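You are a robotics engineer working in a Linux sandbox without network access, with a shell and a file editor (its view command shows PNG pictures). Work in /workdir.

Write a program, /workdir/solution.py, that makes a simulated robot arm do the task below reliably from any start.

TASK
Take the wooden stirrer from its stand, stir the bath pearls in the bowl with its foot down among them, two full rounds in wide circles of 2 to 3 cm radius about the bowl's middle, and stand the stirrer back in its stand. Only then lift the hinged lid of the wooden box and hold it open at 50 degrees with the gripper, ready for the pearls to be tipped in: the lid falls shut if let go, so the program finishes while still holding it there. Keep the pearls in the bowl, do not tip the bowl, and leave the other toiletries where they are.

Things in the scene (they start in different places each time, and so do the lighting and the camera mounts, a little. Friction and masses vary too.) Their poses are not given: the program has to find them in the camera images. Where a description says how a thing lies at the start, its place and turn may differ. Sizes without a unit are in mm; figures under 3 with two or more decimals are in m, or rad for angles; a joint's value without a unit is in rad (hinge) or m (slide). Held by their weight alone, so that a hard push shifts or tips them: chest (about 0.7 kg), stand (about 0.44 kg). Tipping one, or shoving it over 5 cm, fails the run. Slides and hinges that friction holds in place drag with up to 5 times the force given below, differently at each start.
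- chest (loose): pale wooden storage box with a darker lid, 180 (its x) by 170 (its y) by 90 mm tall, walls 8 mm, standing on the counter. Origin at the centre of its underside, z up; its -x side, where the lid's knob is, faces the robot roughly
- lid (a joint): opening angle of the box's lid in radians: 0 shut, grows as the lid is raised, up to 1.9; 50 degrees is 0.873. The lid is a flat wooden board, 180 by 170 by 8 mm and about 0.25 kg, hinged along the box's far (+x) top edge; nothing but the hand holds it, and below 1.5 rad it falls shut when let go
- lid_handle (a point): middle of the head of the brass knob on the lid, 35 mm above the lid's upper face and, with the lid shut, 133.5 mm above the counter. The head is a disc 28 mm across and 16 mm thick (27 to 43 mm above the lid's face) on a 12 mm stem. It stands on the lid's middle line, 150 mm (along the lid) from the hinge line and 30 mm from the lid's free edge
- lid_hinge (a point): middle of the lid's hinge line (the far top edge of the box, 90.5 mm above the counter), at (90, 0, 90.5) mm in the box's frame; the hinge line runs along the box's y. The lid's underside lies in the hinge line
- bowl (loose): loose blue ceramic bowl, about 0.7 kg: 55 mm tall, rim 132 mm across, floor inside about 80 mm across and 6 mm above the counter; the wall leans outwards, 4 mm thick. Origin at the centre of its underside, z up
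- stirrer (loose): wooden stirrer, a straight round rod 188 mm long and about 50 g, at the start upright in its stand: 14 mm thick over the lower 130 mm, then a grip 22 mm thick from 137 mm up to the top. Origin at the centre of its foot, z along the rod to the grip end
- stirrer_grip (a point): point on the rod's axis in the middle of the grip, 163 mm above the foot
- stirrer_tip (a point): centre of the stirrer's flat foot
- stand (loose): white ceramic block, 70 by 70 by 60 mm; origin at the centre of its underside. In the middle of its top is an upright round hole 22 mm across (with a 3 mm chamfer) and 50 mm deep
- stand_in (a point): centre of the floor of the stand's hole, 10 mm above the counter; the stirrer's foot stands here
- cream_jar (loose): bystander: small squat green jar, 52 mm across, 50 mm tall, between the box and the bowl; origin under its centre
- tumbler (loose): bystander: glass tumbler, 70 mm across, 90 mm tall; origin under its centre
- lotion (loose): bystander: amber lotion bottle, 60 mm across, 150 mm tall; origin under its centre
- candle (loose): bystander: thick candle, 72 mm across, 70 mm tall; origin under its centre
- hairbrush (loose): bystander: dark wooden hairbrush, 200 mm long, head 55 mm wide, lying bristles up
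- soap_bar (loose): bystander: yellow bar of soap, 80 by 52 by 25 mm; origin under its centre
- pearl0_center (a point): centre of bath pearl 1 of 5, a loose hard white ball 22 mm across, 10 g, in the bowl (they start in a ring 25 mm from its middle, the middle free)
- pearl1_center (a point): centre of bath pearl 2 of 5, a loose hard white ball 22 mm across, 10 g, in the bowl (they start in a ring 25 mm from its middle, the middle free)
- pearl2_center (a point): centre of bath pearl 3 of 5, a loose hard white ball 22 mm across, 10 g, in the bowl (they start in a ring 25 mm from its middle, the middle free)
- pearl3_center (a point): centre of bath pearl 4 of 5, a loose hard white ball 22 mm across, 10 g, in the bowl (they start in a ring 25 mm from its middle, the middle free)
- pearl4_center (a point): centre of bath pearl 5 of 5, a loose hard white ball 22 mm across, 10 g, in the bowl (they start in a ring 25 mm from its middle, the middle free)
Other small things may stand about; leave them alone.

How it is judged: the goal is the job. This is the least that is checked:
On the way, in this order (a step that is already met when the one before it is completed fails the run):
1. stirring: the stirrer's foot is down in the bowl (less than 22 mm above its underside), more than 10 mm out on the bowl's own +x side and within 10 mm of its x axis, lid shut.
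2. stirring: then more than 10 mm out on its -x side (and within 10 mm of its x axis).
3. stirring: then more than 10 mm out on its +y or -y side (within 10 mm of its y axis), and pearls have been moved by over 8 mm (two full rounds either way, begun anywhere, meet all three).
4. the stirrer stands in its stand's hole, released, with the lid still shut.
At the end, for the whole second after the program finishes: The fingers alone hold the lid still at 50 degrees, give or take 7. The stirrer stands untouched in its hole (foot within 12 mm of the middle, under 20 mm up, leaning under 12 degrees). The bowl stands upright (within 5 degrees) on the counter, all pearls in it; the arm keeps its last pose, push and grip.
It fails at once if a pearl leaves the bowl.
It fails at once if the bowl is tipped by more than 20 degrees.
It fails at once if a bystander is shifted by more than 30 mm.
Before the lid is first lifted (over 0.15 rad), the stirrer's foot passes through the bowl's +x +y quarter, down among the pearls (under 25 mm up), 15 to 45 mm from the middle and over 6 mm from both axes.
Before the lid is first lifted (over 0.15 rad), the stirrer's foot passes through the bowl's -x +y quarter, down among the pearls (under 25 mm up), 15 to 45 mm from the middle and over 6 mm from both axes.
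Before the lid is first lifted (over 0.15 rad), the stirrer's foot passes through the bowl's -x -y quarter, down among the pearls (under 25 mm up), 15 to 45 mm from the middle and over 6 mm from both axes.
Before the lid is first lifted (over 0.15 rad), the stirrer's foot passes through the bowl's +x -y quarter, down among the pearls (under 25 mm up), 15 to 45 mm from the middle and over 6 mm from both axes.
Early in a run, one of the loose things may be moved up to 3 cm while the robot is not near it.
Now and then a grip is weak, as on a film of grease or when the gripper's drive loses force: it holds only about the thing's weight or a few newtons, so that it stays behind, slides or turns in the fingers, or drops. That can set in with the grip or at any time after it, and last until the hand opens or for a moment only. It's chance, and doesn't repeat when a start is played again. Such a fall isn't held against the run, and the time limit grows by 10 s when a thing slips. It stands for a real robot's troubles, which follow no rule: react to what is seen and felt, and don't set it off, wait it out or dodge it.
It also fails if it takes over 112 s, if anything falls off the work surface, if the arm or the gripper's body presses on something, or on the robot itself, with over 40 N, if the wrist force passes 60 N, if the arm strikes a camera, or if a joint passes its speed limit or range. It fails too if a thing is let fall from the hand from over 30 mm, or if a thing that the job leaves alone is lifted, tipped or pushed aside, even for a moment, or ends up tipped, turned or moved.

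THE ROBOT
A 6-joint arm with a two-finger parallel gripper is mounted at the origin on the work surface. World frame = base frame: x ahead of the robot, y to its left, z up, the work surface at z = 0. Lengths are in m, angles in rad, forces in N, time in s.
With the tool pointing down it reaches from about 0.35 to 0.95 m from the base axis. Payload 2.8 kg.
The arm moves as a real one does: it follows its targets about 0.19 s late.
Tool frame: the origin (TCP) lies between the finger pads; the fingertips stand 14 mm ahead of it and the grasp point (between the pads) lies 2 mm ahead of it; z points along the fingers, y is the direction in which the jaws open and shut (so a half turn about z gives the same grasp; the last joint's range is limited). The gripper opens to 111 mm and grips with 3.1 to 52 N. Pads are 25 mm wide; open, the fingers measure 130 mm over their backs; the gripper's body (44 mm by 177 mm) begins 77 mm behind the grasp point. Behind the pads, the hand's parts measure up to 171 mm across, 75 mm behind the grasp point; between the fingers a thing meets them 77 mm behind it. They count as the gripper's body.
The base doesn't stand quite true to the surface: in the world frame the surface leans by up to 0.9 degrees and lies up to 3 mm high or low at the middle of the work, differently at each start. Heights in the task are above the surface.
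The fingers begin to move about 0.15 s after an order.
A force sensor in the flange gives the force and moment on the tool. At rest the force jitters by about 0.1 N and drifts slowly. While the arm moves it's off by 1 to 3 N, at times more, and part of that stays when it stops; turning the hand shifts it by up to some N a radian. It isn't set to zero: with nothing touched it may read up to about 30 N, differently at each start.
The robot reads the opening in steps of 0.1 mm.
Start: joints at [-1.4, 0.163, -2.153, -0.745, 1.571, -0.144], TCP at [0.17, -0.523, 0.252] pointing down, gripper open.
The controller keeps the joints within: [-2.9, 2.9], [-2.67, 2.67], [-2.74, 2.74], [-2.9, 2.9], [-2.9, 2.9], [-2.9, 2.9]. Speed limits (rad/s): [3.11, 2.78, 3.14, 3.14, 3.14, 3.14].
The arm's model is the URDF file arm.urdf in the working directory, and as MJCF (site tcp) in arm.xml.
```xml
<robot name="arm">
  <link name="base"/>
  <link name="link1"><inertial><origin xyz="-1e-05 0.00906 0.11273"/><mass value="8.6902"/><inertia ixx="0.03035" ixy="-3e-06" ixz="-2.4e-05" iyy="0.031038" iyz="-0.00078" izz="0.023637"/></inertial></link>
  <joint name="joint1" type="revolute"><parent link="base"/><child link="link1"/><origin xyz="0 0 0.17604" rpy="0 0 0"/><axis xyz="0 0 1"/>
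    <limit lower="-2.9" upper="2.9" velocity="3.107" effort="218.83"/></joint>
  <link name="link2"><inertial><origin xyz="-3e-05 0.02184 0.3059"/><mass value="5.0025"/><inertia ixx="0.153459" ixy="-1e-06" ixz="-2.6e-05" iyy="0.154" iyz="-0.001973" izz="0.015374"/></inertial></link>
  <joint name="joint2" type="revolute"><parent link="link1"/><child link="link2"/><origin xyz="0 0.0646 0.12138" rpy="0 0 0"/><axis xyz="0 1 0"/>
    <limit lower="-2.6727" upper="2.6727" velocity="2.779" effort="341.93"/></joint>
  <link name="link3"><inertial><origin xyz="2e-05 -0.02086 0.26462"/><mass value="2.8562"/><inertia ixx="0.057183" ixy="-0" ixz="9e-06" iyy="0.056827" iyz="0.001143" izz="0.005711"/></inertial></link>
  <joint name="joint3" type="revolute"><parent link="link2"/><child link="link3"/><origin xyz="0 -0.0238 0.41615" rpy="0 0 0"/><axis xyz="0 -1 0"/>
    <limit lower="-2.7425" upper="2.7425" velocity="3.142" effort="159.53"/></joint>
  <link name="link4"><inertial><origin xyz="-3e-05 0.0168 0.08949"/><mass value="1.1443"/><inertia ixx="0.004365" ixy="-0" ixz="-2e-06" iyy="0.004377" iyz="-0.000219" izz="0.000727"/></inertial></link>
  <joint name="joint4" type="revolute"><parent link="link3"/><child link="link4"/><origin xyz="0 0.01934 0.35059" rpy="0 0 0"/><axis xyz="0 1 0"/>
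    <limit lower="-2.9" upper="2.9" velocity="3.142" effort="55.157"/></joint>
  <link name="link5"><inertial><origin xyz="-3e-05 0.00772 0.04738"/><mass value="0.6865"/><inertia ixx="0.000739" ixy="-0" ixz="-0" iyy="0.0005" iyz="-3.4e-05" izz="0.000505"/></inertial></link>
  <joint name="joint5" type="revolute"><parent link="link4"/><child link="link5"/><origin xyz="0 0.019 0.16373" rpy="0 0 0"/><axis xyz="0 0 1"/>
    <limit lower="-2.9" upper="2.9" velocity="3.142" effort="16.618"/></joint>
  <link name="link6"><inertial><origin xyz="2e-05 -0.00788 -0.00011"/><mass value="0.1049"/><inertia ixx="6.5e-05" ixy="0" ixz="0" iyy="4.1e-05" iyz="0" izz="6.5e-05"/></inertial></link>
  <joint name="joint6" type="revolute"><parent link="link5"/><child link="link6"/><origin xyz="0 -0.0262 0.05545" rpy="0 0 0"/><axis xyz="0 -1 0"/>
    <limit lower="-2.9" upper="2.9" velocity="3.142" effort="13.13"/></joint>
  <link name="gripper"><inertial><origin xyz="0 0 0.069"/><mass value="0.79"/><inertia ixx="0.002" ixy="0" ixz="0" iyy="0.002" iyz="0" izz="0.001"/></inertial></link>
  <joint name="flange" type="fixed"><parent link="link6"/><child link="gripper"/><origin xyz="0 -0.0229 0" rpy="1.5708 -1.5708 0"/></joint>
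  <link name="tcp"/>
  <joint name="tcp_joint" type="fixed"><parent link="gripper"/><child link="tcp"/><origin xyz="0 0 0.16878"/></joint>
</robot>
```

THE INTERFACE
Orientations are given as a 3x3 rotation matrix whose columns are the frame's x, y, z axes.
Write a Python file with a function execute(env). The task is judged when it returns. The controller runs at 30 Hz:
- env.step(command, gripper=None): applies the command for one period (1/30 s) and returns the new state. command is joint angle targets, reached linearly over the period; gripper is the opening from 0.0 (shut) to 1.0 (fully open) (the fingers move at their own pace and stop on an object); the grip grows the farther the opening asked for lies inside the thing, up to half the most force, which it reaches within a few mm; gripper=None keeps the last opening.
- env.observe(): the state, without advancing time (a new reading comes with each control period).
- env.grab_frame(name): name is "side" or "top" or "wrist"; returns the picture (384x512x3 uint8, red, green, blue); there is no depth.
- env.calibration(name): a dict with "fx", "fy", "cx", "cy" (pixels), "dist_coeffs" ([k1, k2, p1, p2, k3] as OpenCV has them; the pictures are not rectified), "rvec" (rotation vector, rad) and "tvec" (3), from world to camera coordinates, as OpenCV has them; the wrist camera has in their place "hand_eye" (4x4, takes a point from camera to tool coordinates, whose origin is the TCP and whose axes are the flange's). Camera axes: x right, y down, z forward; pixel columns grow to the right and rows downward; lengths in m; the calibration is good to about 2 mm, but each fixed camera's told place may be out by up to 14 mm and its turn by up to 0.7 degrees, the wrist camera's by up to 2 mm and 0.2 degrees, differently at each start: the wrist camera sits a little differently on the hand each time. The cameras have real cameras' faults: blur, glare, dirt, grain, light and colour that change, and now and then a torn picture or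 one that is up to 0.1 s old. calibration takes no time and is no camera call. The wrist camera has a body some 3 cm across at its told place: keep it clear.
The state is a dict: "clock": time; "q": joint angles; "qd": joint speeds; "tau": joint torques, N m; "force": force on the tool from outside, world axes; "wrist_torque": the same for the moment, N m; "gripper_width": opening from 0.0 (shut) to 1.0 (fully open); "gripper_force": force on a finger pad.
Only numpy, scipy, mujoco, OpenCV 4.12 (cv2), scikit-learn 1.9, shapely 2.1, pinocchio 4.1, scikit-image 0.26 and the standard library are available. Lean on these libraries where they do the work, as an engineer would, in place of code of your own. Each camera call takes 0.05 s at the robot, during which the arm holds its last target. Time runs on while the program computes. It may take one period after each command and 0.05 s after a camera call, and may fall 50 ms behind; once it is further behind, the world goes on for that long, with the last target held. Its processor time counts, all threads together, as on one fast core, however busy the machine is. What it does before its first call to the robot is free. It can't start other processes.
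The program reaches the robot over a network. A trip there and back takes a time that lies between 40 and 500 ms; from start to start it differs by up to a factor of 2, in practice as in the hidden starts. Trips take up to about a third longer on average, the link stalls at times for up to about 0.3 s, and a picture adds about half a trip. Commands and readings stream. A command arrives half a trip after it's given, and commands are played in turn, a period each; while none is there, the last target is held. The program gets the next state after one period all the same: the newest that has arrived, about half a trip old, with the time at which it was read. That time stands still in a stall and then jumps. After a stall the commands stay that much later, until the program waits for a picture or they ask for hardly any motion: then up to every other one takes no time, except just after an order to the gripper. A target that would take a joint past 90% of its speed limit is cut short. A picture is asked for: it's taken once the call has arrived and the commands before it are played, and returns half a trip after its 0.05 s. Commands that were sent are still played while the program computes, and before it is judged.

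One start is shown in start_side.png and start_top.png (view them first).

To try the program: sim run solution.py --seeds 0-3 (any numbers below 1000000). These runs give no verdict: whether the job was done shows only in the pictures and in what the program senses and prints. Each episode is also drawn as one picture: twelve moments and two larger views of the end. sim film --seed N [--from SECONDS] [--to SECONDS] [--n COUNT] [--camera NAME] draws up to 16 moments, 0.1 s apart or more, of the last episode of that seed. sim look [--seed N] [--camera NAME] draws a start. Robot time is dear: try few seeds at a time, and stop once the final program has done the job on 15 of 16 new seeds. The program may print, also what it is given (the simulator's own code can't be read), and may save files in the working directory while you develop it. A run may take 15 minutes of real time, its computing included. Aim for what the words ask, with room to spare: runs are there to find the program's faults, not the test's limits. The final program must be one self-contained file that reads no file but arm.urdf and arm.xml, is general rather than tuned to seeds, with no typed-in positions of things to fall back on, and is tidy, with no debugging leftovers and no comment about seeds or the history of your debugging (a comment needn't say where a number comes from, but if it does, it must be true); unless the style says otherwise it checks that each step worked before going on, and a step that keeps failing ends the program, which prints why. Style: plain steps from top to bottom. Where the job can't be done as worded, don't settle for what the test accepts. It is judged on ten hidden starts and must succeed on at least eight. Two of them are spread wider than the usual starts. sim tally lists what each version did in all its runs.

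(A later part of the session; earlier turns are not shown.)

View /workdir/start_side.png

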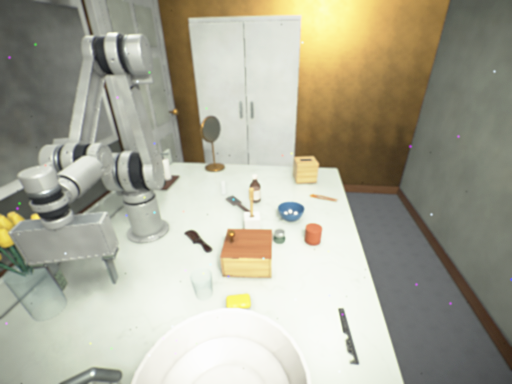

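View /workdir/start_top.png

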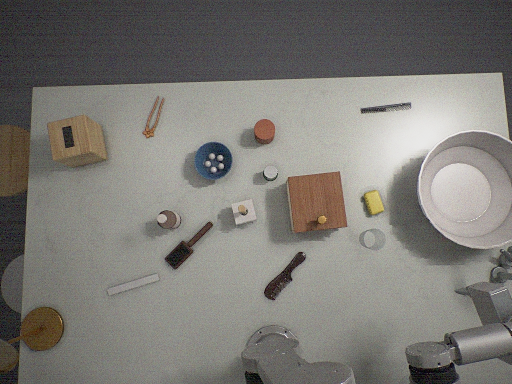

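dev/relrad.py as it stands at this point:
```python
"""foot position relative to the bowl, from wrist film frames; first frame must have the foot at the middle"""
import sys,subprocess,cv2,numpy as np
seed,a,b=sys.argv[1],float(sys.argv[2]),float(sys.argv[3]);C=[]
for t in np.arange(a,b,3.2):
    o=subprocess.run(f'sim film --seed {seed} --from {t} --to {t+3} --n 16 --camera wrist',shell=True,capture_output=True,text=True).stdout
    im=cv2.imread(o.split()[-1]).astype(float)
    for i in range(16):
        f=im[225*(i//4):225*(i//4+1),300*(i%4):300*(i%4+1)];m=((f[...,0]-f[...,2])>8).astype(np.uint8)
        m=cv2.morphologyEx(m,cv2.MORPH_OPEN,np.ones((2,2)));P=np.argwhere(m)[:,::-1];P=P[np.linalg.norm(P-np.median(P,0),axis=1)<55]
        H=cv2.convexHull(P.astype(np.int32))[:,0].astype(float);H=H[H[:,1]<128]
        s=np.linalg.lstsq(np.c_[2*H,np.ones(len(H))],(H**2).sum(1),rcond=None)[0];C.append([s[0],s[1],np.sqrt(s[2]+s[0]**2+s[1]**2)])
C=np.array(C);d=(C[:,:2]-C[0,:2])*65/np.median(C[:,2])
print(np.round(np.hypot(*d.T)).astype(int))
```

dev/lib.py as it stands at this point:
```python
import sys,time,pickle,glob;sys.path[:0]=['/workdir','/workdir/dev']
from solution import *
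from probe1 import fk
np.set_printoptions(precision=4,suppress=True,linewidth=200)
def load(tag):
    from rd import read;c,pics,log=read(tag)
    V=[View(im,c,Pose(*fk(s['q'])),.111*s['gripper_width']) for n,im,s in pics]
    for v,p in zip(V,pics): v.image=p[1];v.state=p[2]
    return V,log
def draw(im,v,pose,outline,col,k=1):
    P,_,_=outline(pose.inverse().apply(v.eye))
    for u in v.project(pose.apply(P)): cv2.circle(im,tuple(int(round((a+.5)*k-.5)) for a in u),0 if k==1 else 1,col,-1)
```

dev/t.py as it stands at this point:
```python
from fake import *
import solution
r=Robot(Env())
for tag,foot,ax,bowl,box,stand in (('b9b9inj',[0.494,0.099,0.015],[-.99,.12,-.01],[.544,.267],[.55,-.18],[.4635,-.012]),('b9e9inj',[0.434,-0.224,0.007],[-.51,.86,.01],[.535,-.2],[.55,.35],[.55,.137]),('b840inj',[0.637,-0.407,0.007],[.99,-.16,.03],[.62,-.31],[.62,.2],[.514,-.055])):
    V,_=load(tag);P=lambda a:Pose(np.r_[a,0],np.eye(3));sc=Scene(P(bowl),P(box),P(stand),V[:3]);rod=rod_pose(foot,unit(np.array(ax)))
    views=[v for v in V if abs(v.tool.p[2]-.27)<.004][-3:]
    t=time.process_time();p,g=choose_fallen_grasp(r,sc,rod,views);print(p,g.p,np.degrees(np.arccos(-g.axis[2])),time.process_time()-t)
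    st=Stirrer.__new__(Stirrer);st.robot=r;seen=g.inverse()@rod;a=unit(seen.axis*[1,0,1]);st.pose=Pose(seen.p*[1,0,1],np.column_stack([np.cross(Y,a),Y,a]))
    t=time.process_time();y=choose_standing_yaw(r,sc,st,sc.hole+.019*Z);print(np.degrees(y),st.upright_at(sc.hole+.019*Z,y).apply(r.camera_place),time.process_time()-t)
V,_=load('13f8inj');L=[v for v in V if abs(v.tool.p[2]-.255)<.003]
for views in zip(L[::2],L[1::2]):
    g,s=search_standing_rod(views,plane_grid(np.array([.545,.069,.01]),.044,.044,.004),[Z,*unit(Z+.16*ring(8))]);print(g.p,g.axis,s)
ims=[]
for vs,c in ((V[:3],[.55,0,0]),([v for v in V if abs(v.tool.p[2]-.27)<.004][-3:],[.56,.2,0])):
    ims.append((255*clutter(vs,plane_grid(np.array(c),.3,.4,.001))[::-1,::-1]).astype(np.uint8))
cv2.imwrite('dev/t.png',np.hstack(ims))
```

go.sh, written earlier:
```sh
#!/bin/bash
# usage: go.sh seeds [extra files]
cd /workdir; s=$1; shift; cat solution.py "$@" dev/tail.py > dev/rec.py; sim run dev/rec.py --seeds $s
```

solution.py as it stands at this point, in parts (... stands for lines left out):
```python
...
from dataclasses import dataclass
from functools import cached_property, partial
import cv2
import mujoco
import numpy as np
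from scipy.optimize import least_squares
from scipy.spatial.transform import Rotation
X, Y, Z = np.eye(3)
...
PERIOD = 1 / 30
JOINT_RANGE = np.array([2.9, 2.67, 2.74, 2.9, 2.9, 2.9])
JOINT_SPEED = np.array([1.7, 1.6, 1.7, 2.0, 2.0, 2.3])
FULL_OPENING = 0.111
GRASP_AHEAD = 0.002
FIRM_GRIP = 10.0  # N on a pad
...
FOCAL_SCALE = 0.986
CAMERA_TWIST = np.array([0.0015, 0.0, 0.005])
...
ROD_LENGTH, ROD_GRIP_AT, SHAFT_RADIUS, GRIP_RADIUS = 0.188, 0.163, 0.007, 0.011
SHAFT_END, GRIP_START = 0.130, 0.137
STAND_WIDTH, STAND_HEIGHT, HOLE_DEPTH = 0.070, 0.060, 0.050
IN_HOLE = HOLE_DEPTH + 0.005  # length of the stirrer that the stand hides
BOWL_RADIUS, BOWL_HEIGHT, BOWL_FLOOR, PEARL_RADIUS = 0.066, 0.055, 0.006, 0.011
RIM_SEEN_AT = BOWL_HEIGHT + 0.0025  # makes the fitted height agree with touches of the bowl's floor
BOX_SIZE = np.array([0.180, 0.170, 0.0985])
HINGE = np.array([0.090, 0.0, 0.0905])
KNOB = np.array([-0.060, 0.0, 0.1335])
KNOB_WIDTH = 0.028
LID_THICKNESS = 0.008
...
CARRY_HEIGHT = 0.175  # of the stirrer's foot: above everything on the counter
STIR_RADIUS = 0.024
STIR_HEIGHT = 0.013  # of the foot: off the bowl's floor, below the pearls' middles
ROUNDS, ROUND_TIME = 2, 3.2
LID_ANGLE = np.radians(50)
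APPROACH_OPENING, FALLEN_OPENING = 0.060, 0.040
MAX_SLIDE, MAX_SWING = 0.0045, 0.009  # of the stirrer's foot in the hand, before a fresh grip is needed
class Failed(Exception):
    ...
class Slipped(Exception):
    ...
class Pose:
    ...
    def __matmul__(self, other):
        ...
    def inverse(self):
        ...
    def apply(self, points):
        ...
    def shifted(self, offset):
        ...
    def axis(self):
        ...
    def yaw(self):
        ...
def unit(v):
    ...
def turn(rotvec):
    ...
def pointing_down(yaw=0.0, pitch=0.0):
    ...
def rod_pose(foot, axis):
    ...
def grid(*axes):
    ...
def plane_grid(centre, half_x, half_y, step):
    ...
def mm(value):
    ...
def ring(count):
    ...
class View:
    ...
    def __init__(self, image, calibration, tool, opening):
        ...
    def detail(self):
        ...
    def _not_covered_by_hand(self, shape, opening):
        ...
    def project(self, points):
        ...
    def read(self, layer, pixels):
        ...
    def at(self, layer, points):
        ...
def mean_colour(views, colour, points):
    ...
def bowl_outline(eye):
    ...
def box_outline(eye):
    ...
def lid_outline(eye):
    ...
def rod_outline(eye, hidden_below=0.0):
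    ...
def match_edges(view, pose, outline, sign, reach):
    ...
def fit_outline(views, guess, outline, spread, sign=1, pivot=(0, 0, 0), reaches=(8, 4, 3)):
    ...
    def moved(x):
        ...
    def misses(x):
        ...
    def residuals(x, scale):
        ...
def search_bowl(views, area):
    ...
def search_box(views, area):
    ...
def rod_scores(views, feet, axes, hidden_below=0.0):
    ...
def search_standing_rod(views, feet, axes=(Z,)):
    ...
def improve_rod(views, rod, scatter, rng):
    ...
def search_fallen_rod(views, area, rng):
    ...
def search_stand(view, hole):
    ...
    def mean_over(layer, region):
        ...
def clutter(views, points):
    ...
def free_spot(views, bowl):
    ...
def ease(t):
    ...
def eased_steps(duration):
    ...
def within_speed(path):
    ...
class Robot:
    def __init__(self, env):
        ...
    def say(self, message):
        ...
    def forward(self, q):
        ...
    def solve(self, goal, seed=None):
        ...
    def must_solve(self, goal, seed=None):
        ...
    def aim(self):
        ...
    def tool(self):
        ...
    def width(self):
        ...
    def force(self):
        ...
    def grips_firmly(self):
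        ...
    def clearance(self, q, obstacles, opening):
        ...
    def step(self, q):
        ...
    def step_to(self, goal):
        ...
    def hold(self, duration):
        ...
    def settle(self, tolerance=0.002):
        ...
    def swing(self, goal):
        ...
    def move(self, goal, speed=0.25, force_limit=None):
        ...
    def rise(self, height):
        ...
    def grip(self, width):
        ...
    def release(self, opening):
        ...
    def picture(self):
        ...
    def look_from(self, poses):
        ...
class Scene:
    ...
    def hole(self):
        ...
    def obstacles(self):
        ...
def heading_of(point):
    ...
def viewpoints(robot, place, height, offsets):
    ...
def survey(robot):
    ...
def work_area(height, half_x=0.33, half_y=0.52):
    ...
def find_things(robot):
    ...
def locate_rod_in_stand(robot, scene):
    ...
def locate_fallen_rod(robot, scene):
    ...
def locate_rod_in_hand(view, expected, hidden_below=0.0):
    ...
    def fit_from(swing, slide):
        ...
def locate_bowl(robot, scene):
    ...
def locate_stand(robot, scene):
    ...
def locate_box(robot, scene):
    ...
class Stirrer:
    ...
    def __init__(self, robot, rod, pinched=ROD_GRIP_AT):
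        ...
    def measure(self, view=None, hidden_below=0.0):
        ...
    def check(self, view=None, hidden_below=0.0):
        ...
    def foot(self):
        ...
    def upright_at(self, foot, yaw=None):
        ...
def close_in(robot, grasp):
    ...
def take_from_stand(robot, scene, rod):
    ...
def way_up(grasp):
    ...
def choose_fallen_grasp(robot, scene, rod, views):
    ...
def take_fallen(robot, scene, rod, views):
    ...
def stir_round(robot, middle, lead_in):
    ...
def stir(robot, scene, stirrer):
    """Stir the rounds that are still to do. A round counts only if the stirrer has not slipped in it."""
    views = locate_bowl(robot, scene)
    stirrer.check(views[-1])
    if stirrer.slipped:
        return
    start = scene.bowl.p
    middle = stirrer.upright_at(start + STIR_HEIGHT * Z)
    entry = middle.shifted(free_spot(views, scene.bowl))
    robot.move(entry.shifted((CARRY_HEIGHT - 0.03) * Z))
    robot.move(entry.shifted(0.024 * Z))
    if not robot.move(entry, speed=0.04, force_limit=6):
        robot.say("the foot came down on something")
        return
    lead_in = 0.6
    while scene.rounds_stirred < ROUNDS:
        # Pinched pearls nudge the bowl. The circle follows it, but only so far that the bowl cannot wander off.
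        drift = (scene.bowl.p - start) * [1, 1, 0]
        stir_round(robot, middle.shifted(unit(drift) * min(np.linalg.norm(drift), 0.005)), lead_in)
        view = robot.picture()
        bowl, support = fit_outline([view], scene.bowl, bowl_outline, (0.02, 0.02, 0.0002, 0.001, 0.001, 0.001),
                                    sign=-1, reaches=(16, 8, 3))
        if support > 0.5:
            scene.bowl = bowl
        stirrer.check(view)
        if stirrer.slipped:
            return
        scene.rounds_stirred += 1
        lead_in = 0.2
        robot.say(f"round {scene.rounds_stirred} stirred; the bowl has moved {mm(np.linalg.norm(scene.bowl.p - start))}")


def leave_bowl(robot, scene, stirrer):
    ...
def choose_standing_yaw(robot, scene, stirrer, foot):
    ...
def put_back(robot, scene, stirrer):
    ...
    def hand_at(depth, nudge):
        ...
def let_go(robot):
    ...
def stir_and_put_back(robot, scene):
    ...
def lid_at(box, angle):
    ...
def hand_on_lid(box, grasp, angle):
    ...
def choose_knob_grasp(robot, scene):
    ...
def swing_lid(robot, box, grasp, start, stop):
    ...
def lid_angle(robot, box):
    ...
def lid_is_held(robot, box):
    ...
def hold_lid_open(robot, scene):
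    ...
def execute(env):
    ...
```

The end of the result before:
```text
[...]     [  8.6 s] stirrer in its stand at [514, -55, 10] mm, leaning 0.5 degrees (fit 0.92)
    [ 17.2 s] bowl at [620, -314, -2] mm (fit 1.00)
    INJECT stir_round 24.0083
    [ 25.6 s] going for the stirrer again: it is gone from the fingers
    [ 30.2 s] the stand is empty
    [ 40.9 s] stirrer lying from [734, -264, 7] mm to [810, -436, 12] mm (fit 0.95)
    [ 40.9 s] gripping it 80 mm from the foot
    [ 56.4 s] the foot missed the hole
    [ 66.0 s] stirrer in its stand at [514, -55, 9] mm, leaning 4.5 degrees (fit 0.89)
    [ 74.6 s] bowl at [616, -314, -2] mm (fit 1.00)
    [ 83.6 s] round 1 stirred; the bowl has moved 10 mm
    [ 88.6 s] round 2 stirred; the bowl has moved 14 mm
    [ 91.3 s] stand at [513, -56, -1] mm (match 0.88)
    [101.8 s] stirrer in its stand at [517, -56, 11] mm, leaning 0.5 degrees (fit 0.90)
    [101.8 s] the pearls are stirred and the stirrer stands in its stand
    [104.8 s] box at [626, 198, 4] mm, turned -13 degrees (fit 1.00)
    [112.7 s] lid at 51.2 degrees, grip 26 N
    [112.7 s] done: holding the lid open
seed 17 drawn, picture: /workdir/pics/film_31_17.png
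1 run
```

```bash
cd /workdir; sed -n 1022p solution.py; python3 - <<'E'
s=open('solution.py').read()
a='''        robot.say(f"round {scene.rounds_stirred} stirred; the bowl has moved {mm(np.linalg.norm(scene.bowl.p - start))}")
'''
b='''        moved = np.linalg.norm(scene.bowl.p - start)
        robot.say(f"round {scene.rounds_stirred} stirred; the bowl has moved {mm(moved)}")
'''
assert a in s; open('solution.py','w').write(s.replace(a,b))
E
sim run solution.py --seeds 100-103
```

```text
        robot.say(f"round {scene.rounds_stirred} stirred; the bowl has moved {mm(np.linalg.norm(scene.bowl.p - start))}")
seed 100: ran (60.38 s, 1.18 s of it while the program computed)
  peaks (forces smoothed over 0.04 s; joint_speed as a share of its limit): {'wrist_N': 21.1, 'joint_speed': 0.6}
  printed:
    [  5.5 s] bowl near [595, -275] mm, box near [575, 340] mm, stirrer near [440, -75] mm
    [  9.3 s] stirrer in its stand at [439, -75, 10] mm, leaning 0.6 degrees (fit 0.94)
    [ 19.0 s] bowl at [595, -274, -2] mm (fit 1.00)
    [ 28.2 s] round 1 stirred; the bowl has moved 10 mm
    [ 33.3 s] round 2 stirred; the bowl has moved 14 mm
    [ 36.3 s] stand at [439, -75, -1] mm (match 0.89)
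    [ 47.1 s] stirrer in its stand at [440, -76, 7] mm, leaning 0.6 degrees (fit 0.60)
    [ 47.1 s] the pearls are stirred and the stirrer stands in its stand
    [ 50.7 s] box at [584, 356, -2] mm, turned -15 degrees (fit 1.00)
    [ 59.0 s] lid at 50.8 degrees, grip 26 N
    [ 59.0 s] done: holding the lid open
seed 101: ran (56.77 s, 1.4 s of it while the program computed)
  peaks (forces smoothed over 0.04 s; joint_speed as a share of its limit): {'wrist_N': 26.67, 'joint_speed': 0.52}
  printed:
    [  5.0 s] bowl near [635, 105] mm, box near [570, -250] mm, stirrer near [495, -15] mm
    [  8.7 s] stirrer in its stand at [501, -19, 8] mm, leaning 1.4 degrees (fit 0.90)
    [ 17.3 s] bowl at [636, 106, -2] mm (fit 1.00)
    [ 26.4 s] round 1 stirred; the bowl has moved 8 mm
    [ 31.6 s] round 2 stirred; the bowl has moved 11 mm
    [ 34.2 s] stand at [499, -18, -3] mm (match 0.88)
    [ 44.4 s] stirrer in its stand at [502, -18, 1] mm, leaning 1.9 degrees (fit 0.85)
    [ 44.4 s] the pearls are stirred and the stirrer stands in its stand
    [ 47.5 s] box at [550, -251, 1] mm, turned 7 degrees (fit 0.98)
    [ 55.4 s] lid at 48.7 degrees, grip 26 N
    [ 55.4 s] done: holding the lid open
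seed 102: ran (59.64 s, 1.34 s of it while the program computed)
  peaks (forces smoothed over 0.04 s; joint_speed as a share of its limit): {'wrist_N': 29.71, 'joint_speed': 0.53}
  printed:
    [  5.3 s] bowl near [620, -275] mm, box near [550, 210] mm, stirrer near [515, -130] mm
    [  9.4 s] stirrer in its stand at [517, -127, 4] mm, leaning 0.1 degrees (fit 0.94)
    [ 18.6 s] bowl at [621, -274, -7] mm (fit 1.00)
    [ 27.8 s] round 1 stirred; the bowl has moved 6 mm
    [ 33.0 s] round 2 stirred; the bowl has moved 11 mm
    [ 35.7 s] stand at [517, -127, -7] mm (match 0.88)
    [ 46.7 s] stirrer in its stand at [518, -128, 6] mm, leaning 0.3 degrees (fit 0.83)
    [ 46.7 s] the pearls are stirred and the stirrer stands in its stand
    [ 50.0 s] box at [550, 212, -2] mm, turned -15 degrees (fit 1.00)
    [ 58.2 s] lid at 51.2 degrees, grip 26 N
    [ 58.2 s] done: holding the lid open
seed 103: ran (59.82 s, 1.27 s of it while the program computed)
  peaks (forces smoothed over 0.04 s; joint_speed as a share of its limit): {'wrist_N': 22.61, 'joint_speed': 0.53}
  printed:
    [  5.3 s] bowl near [585, 205] mm, box near [605, -250] mm, stirrer near [455, -5] mm
    [  9.2 s] stirrer in its stand at [457, -4, 5] mm, leaning 1.1 degrees (fit 0.76)
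    [ 18.5 s] bowl at [587, 204, -3] mm (fit 0.97)
    [ 27.7 s] round 1 stirred; the bowl has moved 5 mm
    [ 32.9 s] round 2 stirred; the bowl has moved 10 mm
    [ 35.7 s] stand at [454, -4, -5] mm (match 0.87)
    [ 46.8 s] stirrer in its stand at [450, -4, 3] mm, leaning 0.7 degrees (fit 0.83)
    [ 46.8 s] the pearls are stirred and the stirrer stands in its stand
    [ 50.2 s] box at [610, -258, -2] mm, turned 12 degrees (fit 1.00)
    [ 58.4 s] lid at 47.6 degrees, grip 26 N
    [ 58.4 s] done: holding the lid open
seed 100 drawn, picture: /workdir/pics/film_35_100.png
seed 101 drawn, picture: /workdir/pics/film_35_101.png
seed 102 drawn, picture: /workdir/pics/film_35_102.png
seed 103 drawn, picture: /workdir/pics/film_35_103.png
4 run
```

View /workdir/pics/film_35_100.png

View /workdir/pics/film_35_103.png

```bash
cd /workdir; python3 dev/relrad.py 101 21.4 31.5;  python3 dev/relrad.py 103 22.6 32.5
```

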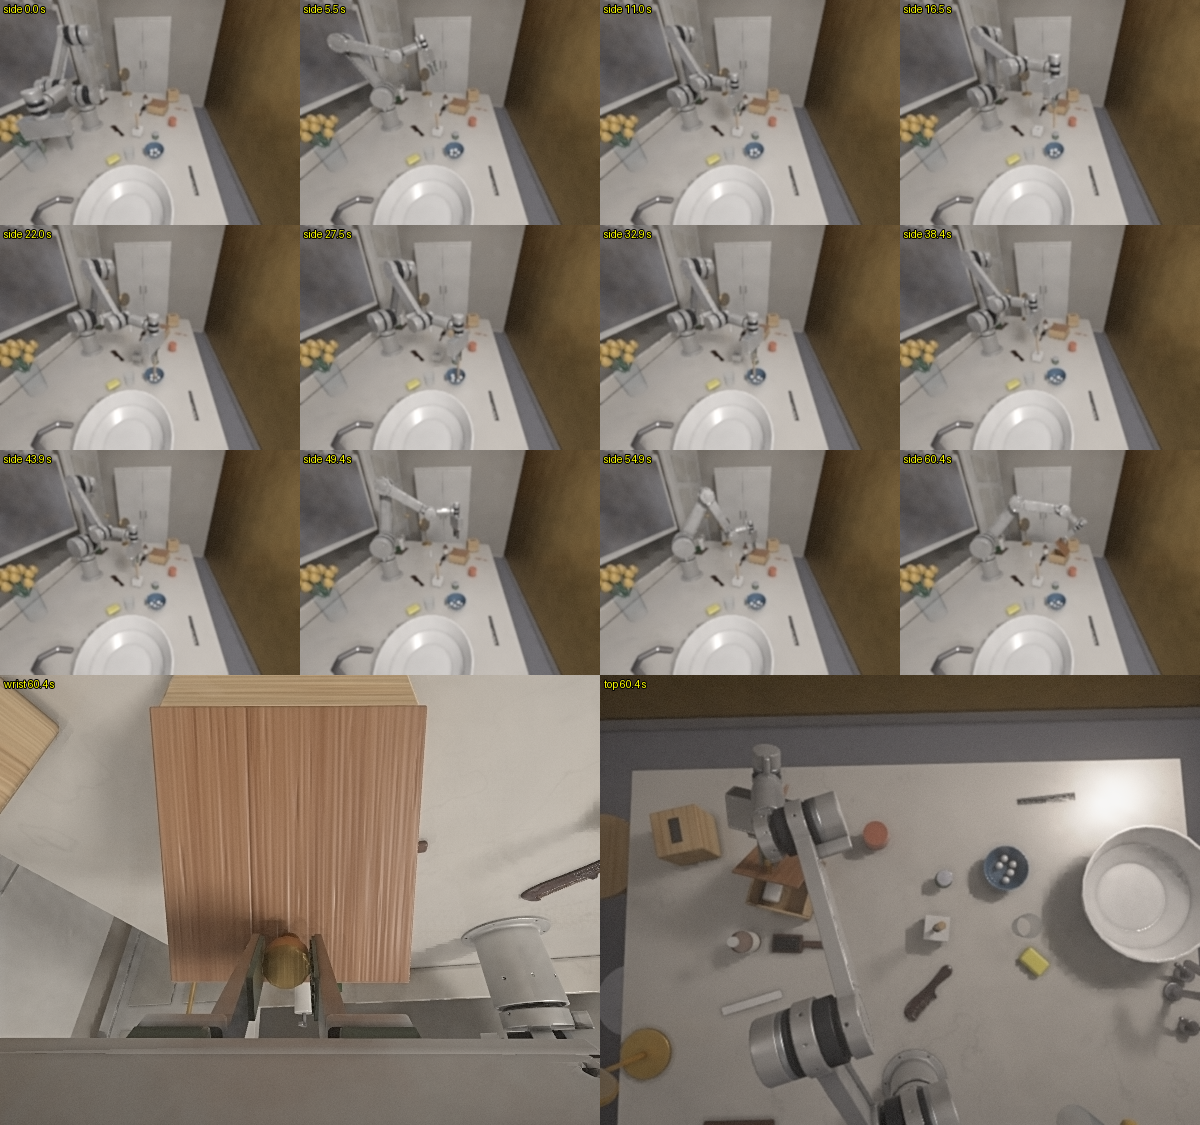

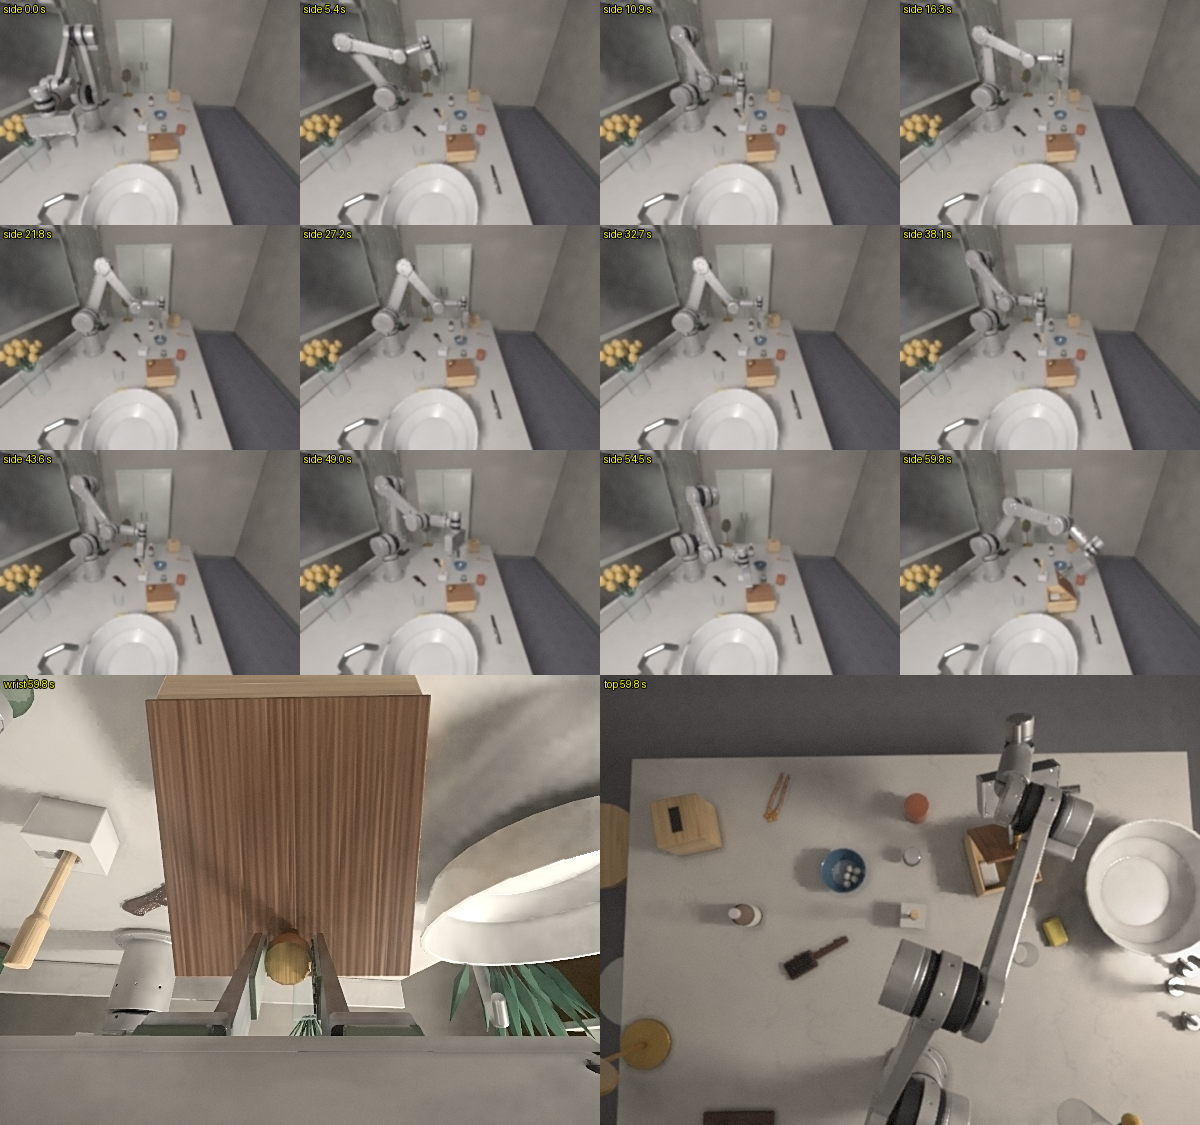

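```text
[  0   8  16  18  25  30  28  31  33  31  28  24  22  18  14   9  11  19
  27  31  37  40  43  42  42  42  42  41  42  41  39  39  33  28  23  20
  13   9  11  15  17  21  28  33  39  41  43  43  45  44  41  40  40  40
  44  45  46  48  50  58 111 158 174 178]
[  0   8  16  23  28  33  31  29  28  30  33  28  24  21  15  14  15  19
  18  21  27  32  37  37  38  37  37  37  38  38  37  32  29  23  20  19
  16  10  11  20  28  32  38  40  44  41  43  41  41  34  32  32  32  32
  31  36  39  42  44  46  70 150 198 213]
```

```bash
cd /workdir; python3 dev/relrad.py 101 20.0 29.5;  python3 dev/relrad.py 103 21.2 30.5; python3 dev/relrad.py 100 21.7 31; python3 dev/relrad.py 102 21.3 30.5
```

```text
[ 0  1  1  1  1  1  4  9 14 19 19 21 23 20 22 24 23 22 22 24 23 21 18 19
 24 29 30 33 34 36 34 34 34 34 33 33 31 29 30 26 24 22 23 20 18 18 20 21]
[ 0  1  1  1  1  1  5  9 14 20 25 27 29 24 21 20 23 27 26 25 25 21 22 24
 25 23 21 23 26 29 29 29 29 29 29 29 29 28 24 22 19 21 24 24 19 18 24 30]
[ 0  0  0  0  0  1  4 10 15 19 20 18 21 22 20 23 26 23 23 25 26 25 22 20
 19 23 22 22 22 20 21 21 21 21 21 21 22 25 30 34 33 32 33 29 26 21 18 18]
[ 0  1  1  1  1  0  2  6 12 17 21 23 24 21 18 20 22 22 23 25 28 30 25 20
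 19 23 22 24 23 22 22 22 22 22 22 22 22 21 19 21 21 22 26 27 29 30 32 34]
```

```bash
cd /workdir; sim run solution.py --seeds 104-109
```

```text
seed 104: ran (59.67 s, 1.15 s of it while the program computed)
  peaks (forces smoothed over 0.04 s; joint_speed as a share of its limit): {'wrist_N': 19.85, 'joint_speed': 0.54}
  printed:
    [  5.4 s] bowl near [530, -225] mm, box near [560, 270] mm, stirrer near [585, -80] mm
    [  9.4 s] stirrer in its stand at [586, -79, 8] mm, leaning 0.5 degrees (fit 0.60)
    [ 18.4 s] bowl at [531, -225, -3] mm (fit 1.00)
    [ 27.7 s] round 1 stirred; the bowl has moved 9 mm
    [ 32.9 s] round 2 stirred; the bowl has moved 11 mm
    [ 35.6 s] stand at [586, -81, -3] mm (match 0.89)
    [ 46.4 s] stirrer in its stand at [588, -82, 9] mm, leaning 0.9 degrees (fit 0.70)
    [ 46.4 s] the pearls are stirred and the stirrer stands in its stand
    [ 49.9 s] box at [554, 272, 1] mm, turned 12 degrees (fit 1.00)
    [ 58.3 s] lid at 50.7 degrees, grip 26 N
    [ 58.3 s] done: holding the lid open
seed 105: ran (56.3 s, 0.96 s of it while the program computed)
  peaks (forces smoothed over 0.04 s; joint_speed as a share of its limit): {'wrist_N': 19.35, 'joint_speed': 0.53}
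  printed:
    [  4.9 s] bowl near [625, -265] mm, box near [505, 390] mm, stirrer near [530, -95] mm
    [  8.4 s] stirrer in its stand at [529, -99, 12] mm, leaning 0.5 degrees (fit 0.94)
    [ 17.1 s] bowl at [620, -262, 1] mm (fit 1.00)
    [ 26.2 s] round 1 stirred; the bowl has moved 5 mm
    [ 31.2 s] round 2 stirred; the bowl has moved 15 mm
    [ 33.8 s] stand at [530, -99, 1] mm (match 0.89)
    [ 43.9 s] stirrer in its stand at [532, -98, 13] mm, leaning 0.9 degrees (fit 0.46)
    [ 43.9 s] the pearls are stirred and the stirrer stands in its stand
    [ 47.0 s] box at [507, 390, 3] mm, turned 36 degrees (fit 1.00)
    [ 54.9 s] lid at 51.3 degrees, grip 26 N
    [ 54.9 s] done: holding the lid open
seed 106: ran (56.31 s, 1.15 s of it while the program computed)
  peaks (forces smoothed over 0.04 s; joint_speed as a share of its limit): {'wrist_N': 18.48, 'joint_speed': 0.53}
  printed:
    [  5.1 s] bowl near [580, 220] mm, box near [620, -285] mm, stirrer near [505, -25] mm
    [  8.8 s] stirrer in its stand at [510, -23, 9] mm, leaning 0.8 degrees (fit 0.93)
    [ 17.3 s] bowl at [580, 218, 1] mm (fit 1.00)
    [ 26.3 s] round 1 stirred; the bowl has moved 4 mm
    [ 31.4 s] round 2 stirred; the bowl has moved 4 mm
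    [ 34.0 s] stand at [508, -25, -1] mm (match 0.89)
    [ 44.1 s] stirrer in its stand at [511, -25, 7] mm, leaning 0.8 degrees (fit 0.90)
    [ 44.1 s] the pearls are stirred and the stirrer stands in its stand
    [ 47.1 s] box at [644, -296, -1] mm, turned 4 degrees (fit 1.00)
    [ 54.9 s] lid at 49.9 degrees, grip 26 N
    [ 54.9 s] done: holding the lid open
seed 107: ran (58.02 s, 1.02 s of it while the program computed)
  peaks (forces smoothed over 0.04 s; joint_speed as a share of its limit): {'wrist_N': 26.36, 'joint_speed': 0.53}
  printed:
    [  5.2 s] bowl near [610, -335] mm, box near [565, 195] mm, stirrer near [560, 15] mm
    [  9.0 s] stirrer in its stand at [560, 15, 8] mm, leaning 0.7 degrees (fit 0.89)
    [ 17.9 s] bowl at [611, -333, -1] mm (fit 1.00)
    [ 27.0 s] round 1 stirred; the bowl has moved 10 mm
    [ 32.1 s] round 2 stirred; the bowl has moved 10 mm
    [ 34.9 s] stand at [560, 15, -3] mm (match 0.89)
    [ 45.3 s] stirrer in its stand at [562, 15, 9] mm, leaning 0.3 degrees (fit 0.87)
    [ 45.3 s] the pearls are stirred and the stirrer stands in its stand
    [ 48.5 s] box at [565, 193, -2] mm, turned 27 degrees (fit 1.00)
    [ 56.6 s] lid at 49.7 degrees, grip 26 N
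    [ 56.6 s] done: holding the lid open
seed 108: ran (55.09 s, 1.09 s of it while the program computed)
  peaks (forces smoothed over 0.04 s; joint_speed as a share of its limit): {'wrist_N': 22.28, 'joint_speed': 0.57}
  printed:
    [  4.7 s] bowl near [480, -255] mm, box near [510, 195] mm, stirrer near [490, 15] mm
    [  8.3 s] stirrer in its stand at [494, 15, 9] mm, leaning 1.2 degrees (fit 0.93)
    [ 16.6 s] bowl at [479, -252, -2] mm (fit 1.00)
    [ 25.5 s] round 1 stirred; the bowl has moved 6 mm
    [ 30.5 s] round 2 stirred; the bowl has moved 11 mm
    [ 33.1 s] stand at [492, 15, -1] mm (match 0.88)
    [ 43.1 s] stirrer in its stand at [495, 15, 9] mm, leaning 1.3 degrees (fit 0.93)
    [ 43.1 s] the pearls are stirred and the stirrer stands in its stand
    [ 45.9 s] box at [506, 199, 2] mm, turned -25 degrees (fit 0.98)
    [ 53.7 s] lid at 49.8 degrees, grip 26 N
    [ 53.7 s] done: holding the lid open
seed 109: ran (57.22 s, 1.32 s of it while the program computed)
  peaks (forces smoothed over 0.04 s; joint_speed as a share of its limit): {'wrist_N': 24.94, 'joint_speed': 0.54}
  printed:
    [  5.1 s] bowl near [525, 255] mm, box near [590, -280] mm, stirrer near [595, -90] mm
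    [  9.2 s] stirrer in its stand at [596, -88, 14] mm, leaning 1.1 degrees (fit 0.89)
    [ 17.9 s] bowl at [528, 256, -1] mm (fit 1.00)
    [ 26.9 s] round 1 stirred; the bowl has moved 9 mm
    [ 31.9 s] round 2 stirred; the bowl has moved 6 mm
    [ 34.6 s] stand at [594, -89, 5] mm (match 0.88)
    [ 44.8 s] stirrer in its stand at [595, -90, 9] mm, leaning 1.6 degrees (fit 0.81)
    [ 44.8 s] the pearls are stirred and the stirrer stands in its stand
    [ 47.8 s] box at [578, -281, 8] mm, turned 10 degrees (fit 0.95)
    [ 55.8 s] lid at 48.5 degrees, grip 26 N
    [ 55.8 s] done: holding the lid open
seed 104 drawn, picture: /workdir/pics/film_41_104.png
seed 105 drawn, picture: /workdir/pics/film_41_105.png
seed 106 drawn, picture: /workdir/pics/film_41_106.png
seed 107 drawn, picture: /workdir/pics/film_41_107.png
seed 108 drawn, picture: /workdir/pics/film_41_108.png
seed 109 drawn, picture: /workdir/pics/film_41_109.png
6 run
```

```bash
cd /workdir; sim run solution.py --seeds 110-115
```

```text
seed 110: ran (58.43 s, 1.03 s of it while the program computed)
  peaks (forces smoothed over 0.04 s; joint_speed as a share of its limit): {'wrist_N': 23.91, 'joint_speed': 0.53}
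  printed:
    [  5.3 s] bowl near [535, 165] mm, box near [585, -210] mm, stirrer near [560, 20] mm
    [  9.1 s] stirrer in its stand at [565, 20, 11] mm, leaning 1.2 degrees (fit 0.92)
    [ 17.9 s] bowl at [536, 165, 0] mm (fit 0.97)
    [ 27.1 s] round 1 stirred; the bowl has moved 5 mm
    [ 32.3 s] round 2 stirred; the bowl has moved 6 mm
    [ 34.9 s] stand at [563, 18, 0] mm (match 0.88)
    [ 45.4 s] stirrer in its stand at [565, 17, 11] mm, leaning 1.3 degrees (fit 0.89)
    [ 45.4 s] the pearls are stirred and the stirrer stands in its stand
    [ 48.8 s] box at [596, -233, 1] mm, turned 5 degrees (fit 1.00)
    [ 57.0 s] lid at 49.0 degrees, grip 26 N
    [ 57.0 s] done: holding the lid open
seed 111: ran (58.95 s, 1.02 s of it while the program computed)
  peaks (forces smoothed over 0.04 s; joint_speed as a share of its limit): {'wrist_N': 27.56, 'joint_speed': 0.53}
  printed:
    [  5.3 s] bowl near [525, -280] mm, box near [605, 90] mm, stirrer near [410, -125] mm
    [  9.0 s] stirrer in its stand at [411, -126, 13] mm, leaning 1.1 degrees (fit 0.92)
    [ 18.3 s] bowl at [522, -274, 3] mm (fit 1.00)
    [ 27.5 s] round 1 stirred; the bowl has moved 11 mm
    [ 32.7 s] round 2 stirred; the bowl has moved 13 mm
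    [ 35.4 s] stand at [411, -124, 2] mm (match 0.88)
    [ 45.9 s] stirrer in its stand at [413, -126, 15] mm, leaning 0.7 degrees (fit 0.83)
    [ 45.9 s] the pearls are stirred and the stirrer stands in its stand
    [ 49.3 s] box at [587, 103, 2] mm, turned -27 degrees (fit 0.96)
    [ 57.6 s] lid at 50.9 degrees, grip 26 N
    [ 57.6 s] done: holding the lid open
seed 112: ran (58.73 s, 0.91 s of it while the program computed)
  peaks (forces smoothed over 0.04 s; joint_speed as a share of its limit): {'wrist_N': 30.88, 'joint_speed': 0.53}
  printed:
    [  5.3 s] bowl near [565, -335] mm, box near [510, 310] mm, stirrer near [515, 35] mm
    [  8.9 s] stirrer in its stand at [519, 32, 7] mm, leaning 1.1 degrees (fit 0.90)
    [ 18.1 s] bowl at [566, -335, -1] mm (fit 1.00)
    [ 27.2 s] round 1 stirred; the bowl has moved 7 mm
    [ 32.4 s] round 2 stirred; the bowl has moved 15 mm
    [ 35.2 s] stand at [518, 34, -4] mm (match 0.88)
    [ 45.9 s] stirrer in its stand at [522, 35, 8] mm, leaning 1.5 degrees (fit 0.92)
    [ 45.9 s] the pearls are stirred and the stirrer stands in its stand
    [ 49.1 s] box at [514, 325, -4] mm, turned -3 degrees (fit 1.00)
    [ 57.3 s] lid at 51.1 degrees, grip 26 N
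    [ 57.3 s] done: holding the lid open
seed 113: ran (18.0 s, 0.88 s of it while the program computed)
  peaks (forces smoothed over 0.04 s; joint_speed as a share of its limit): {'wrist_N': 2.95, 'joint_speed': 0.53}
  printed:
    [ 16.4 s] giving up: the bowl, the box and the stirrer cannot all be made out
seed 114: ran (56.91 s, 1.01 s of it while the program computed)
  peaks (forces smoothed over 0.04 s; joint_speed as a share of its limit): {'wrist_N': 26.1, 'joint_speed': 0.53}
  printed:
    [  5.0 s] bowl near [600, 165] mm, box near [520, -290] mm, stirrer near [520, -130] mm
    [  8.7 s] stirrer in its stand at [524, -135, 8] mm, leaning 1.2 degrees (fit 0.82)
    [ 17.4 s] bowl at [601, 166, -4] mm (fit 0.97)
    [ 26.5 s] round 1 stirred; the bowl has moved 8 mm
    [ 31.5 s] round 2 stirred; the bowl has moved 8 mm
    [ 34.2 s] stand at [523, -135, -2] mm (match 0.88)
    [ 44.4 s] stirrer in its stand at [525, -135, 9] mm, leaning 2.4 degrees (fit 0.81)
    [ 44.4 s] the pearls are stirred and the stirrer stands in its stand
    [ 47.5 s] box at [523, -319, 1] mm, turned -8 degrees (fit 1.00)
    [ 55.5 s] lid at 48.8 degrees, grip 26 N
    [ 55.5 s] done: holding the lid open
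seed 115: ran (57.23 s, 0.82 s of it while the program computed)
  peaks (forces smoothed over 0.04 s; joint_speed as a share of its limit): {'wrist_N': 26.34, 'joint_speed': 0.53}
  printed:
    [  5.1 s] bowl near [615, 225] mm, box near [565, -245] mm, stirrer near [460, -20] mm
    [  8.6 s] stirrer in its stand at [458, -23, 6] mm, leaning 0.6 degrees (fit 0.88)
    [ 17.5 s] bowl at [617, 228, -6] mm (fit 1.00)
    [ 26.6 s] round 1 stirred; the bowl has moved 7 mm
    [ 31.7 s] round 2 stirred; the bowl has moved 13 mm
    [ 34.4 s] stand at [457, -22, -4] mm (match 0.89)
    [ 44.7 s] stirrer in its stand at [459, -23, 7] mm, leaning 1.0 degrees (fit 0.86)
    [ 44.7 s] the pearls are stirred and the stirrer stands in its stand
    [ 47.9 s] box at [549, -263, -2] mm, turned 11 degrees (fit 0.84)
    [ 55.9 s] lid at 50.3 degrees, grip 26 N
    [ 55.9 s] done: holding the lid open
seed 110 drawn, picture: /workdir/pics/film_47_110.png
seed 111 drawn, picture: /workdir/pics/film_47_111.png
seed 112 drawn, picture: /workdir/pics/film_47_112.png
seed 113 drawn, picture: /workdir/pics/film_47_113.png
seed 114 drawn, picture: /workdir/pics/film_47_114.png
seed 115 drawn, picture: /workdir/pics/film_47_115.png
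6 run
```

```bash
cd /workdir; cat > dev/sv.py <<'E'

SUFFIX='sv'
def execute(env):
    survey(Robot(env))
E
dev/go.sh 113 dev/sv.py | grep tag | tee dev/tag; cat > dev/t.py <<'E'
from lib import *
V,_=load(open('dev/tag').read().split()[1])
for f,a in ((search_bowl,work_area(.055)),(search_box,work_area(.0985)),(search_standing_rod,work_area(.01,.24,.4))):
    p,s=f(V,a);print(p.p,s)
g=lambda a:cv2.cvtColor((255*a).astype(np.uint8),cv2.COLOR_GRAY2BGR)
cv2.imwrite('dev/t.png',np.hstack([np.vstack([v.image[...,::-1],g(v.wood),g(v.blue)]) for v in V]))
E
python3 dev/t.py
```

View /workdir/dev/t.png

```text
    tag 9041sv
[ 0.625 -0.23   0.   ] 0.22238365
[0.6  0.17 0.  ] 0.88412976
[ 0.445 -0.105  0.01 ] 0.7066139380137125
```

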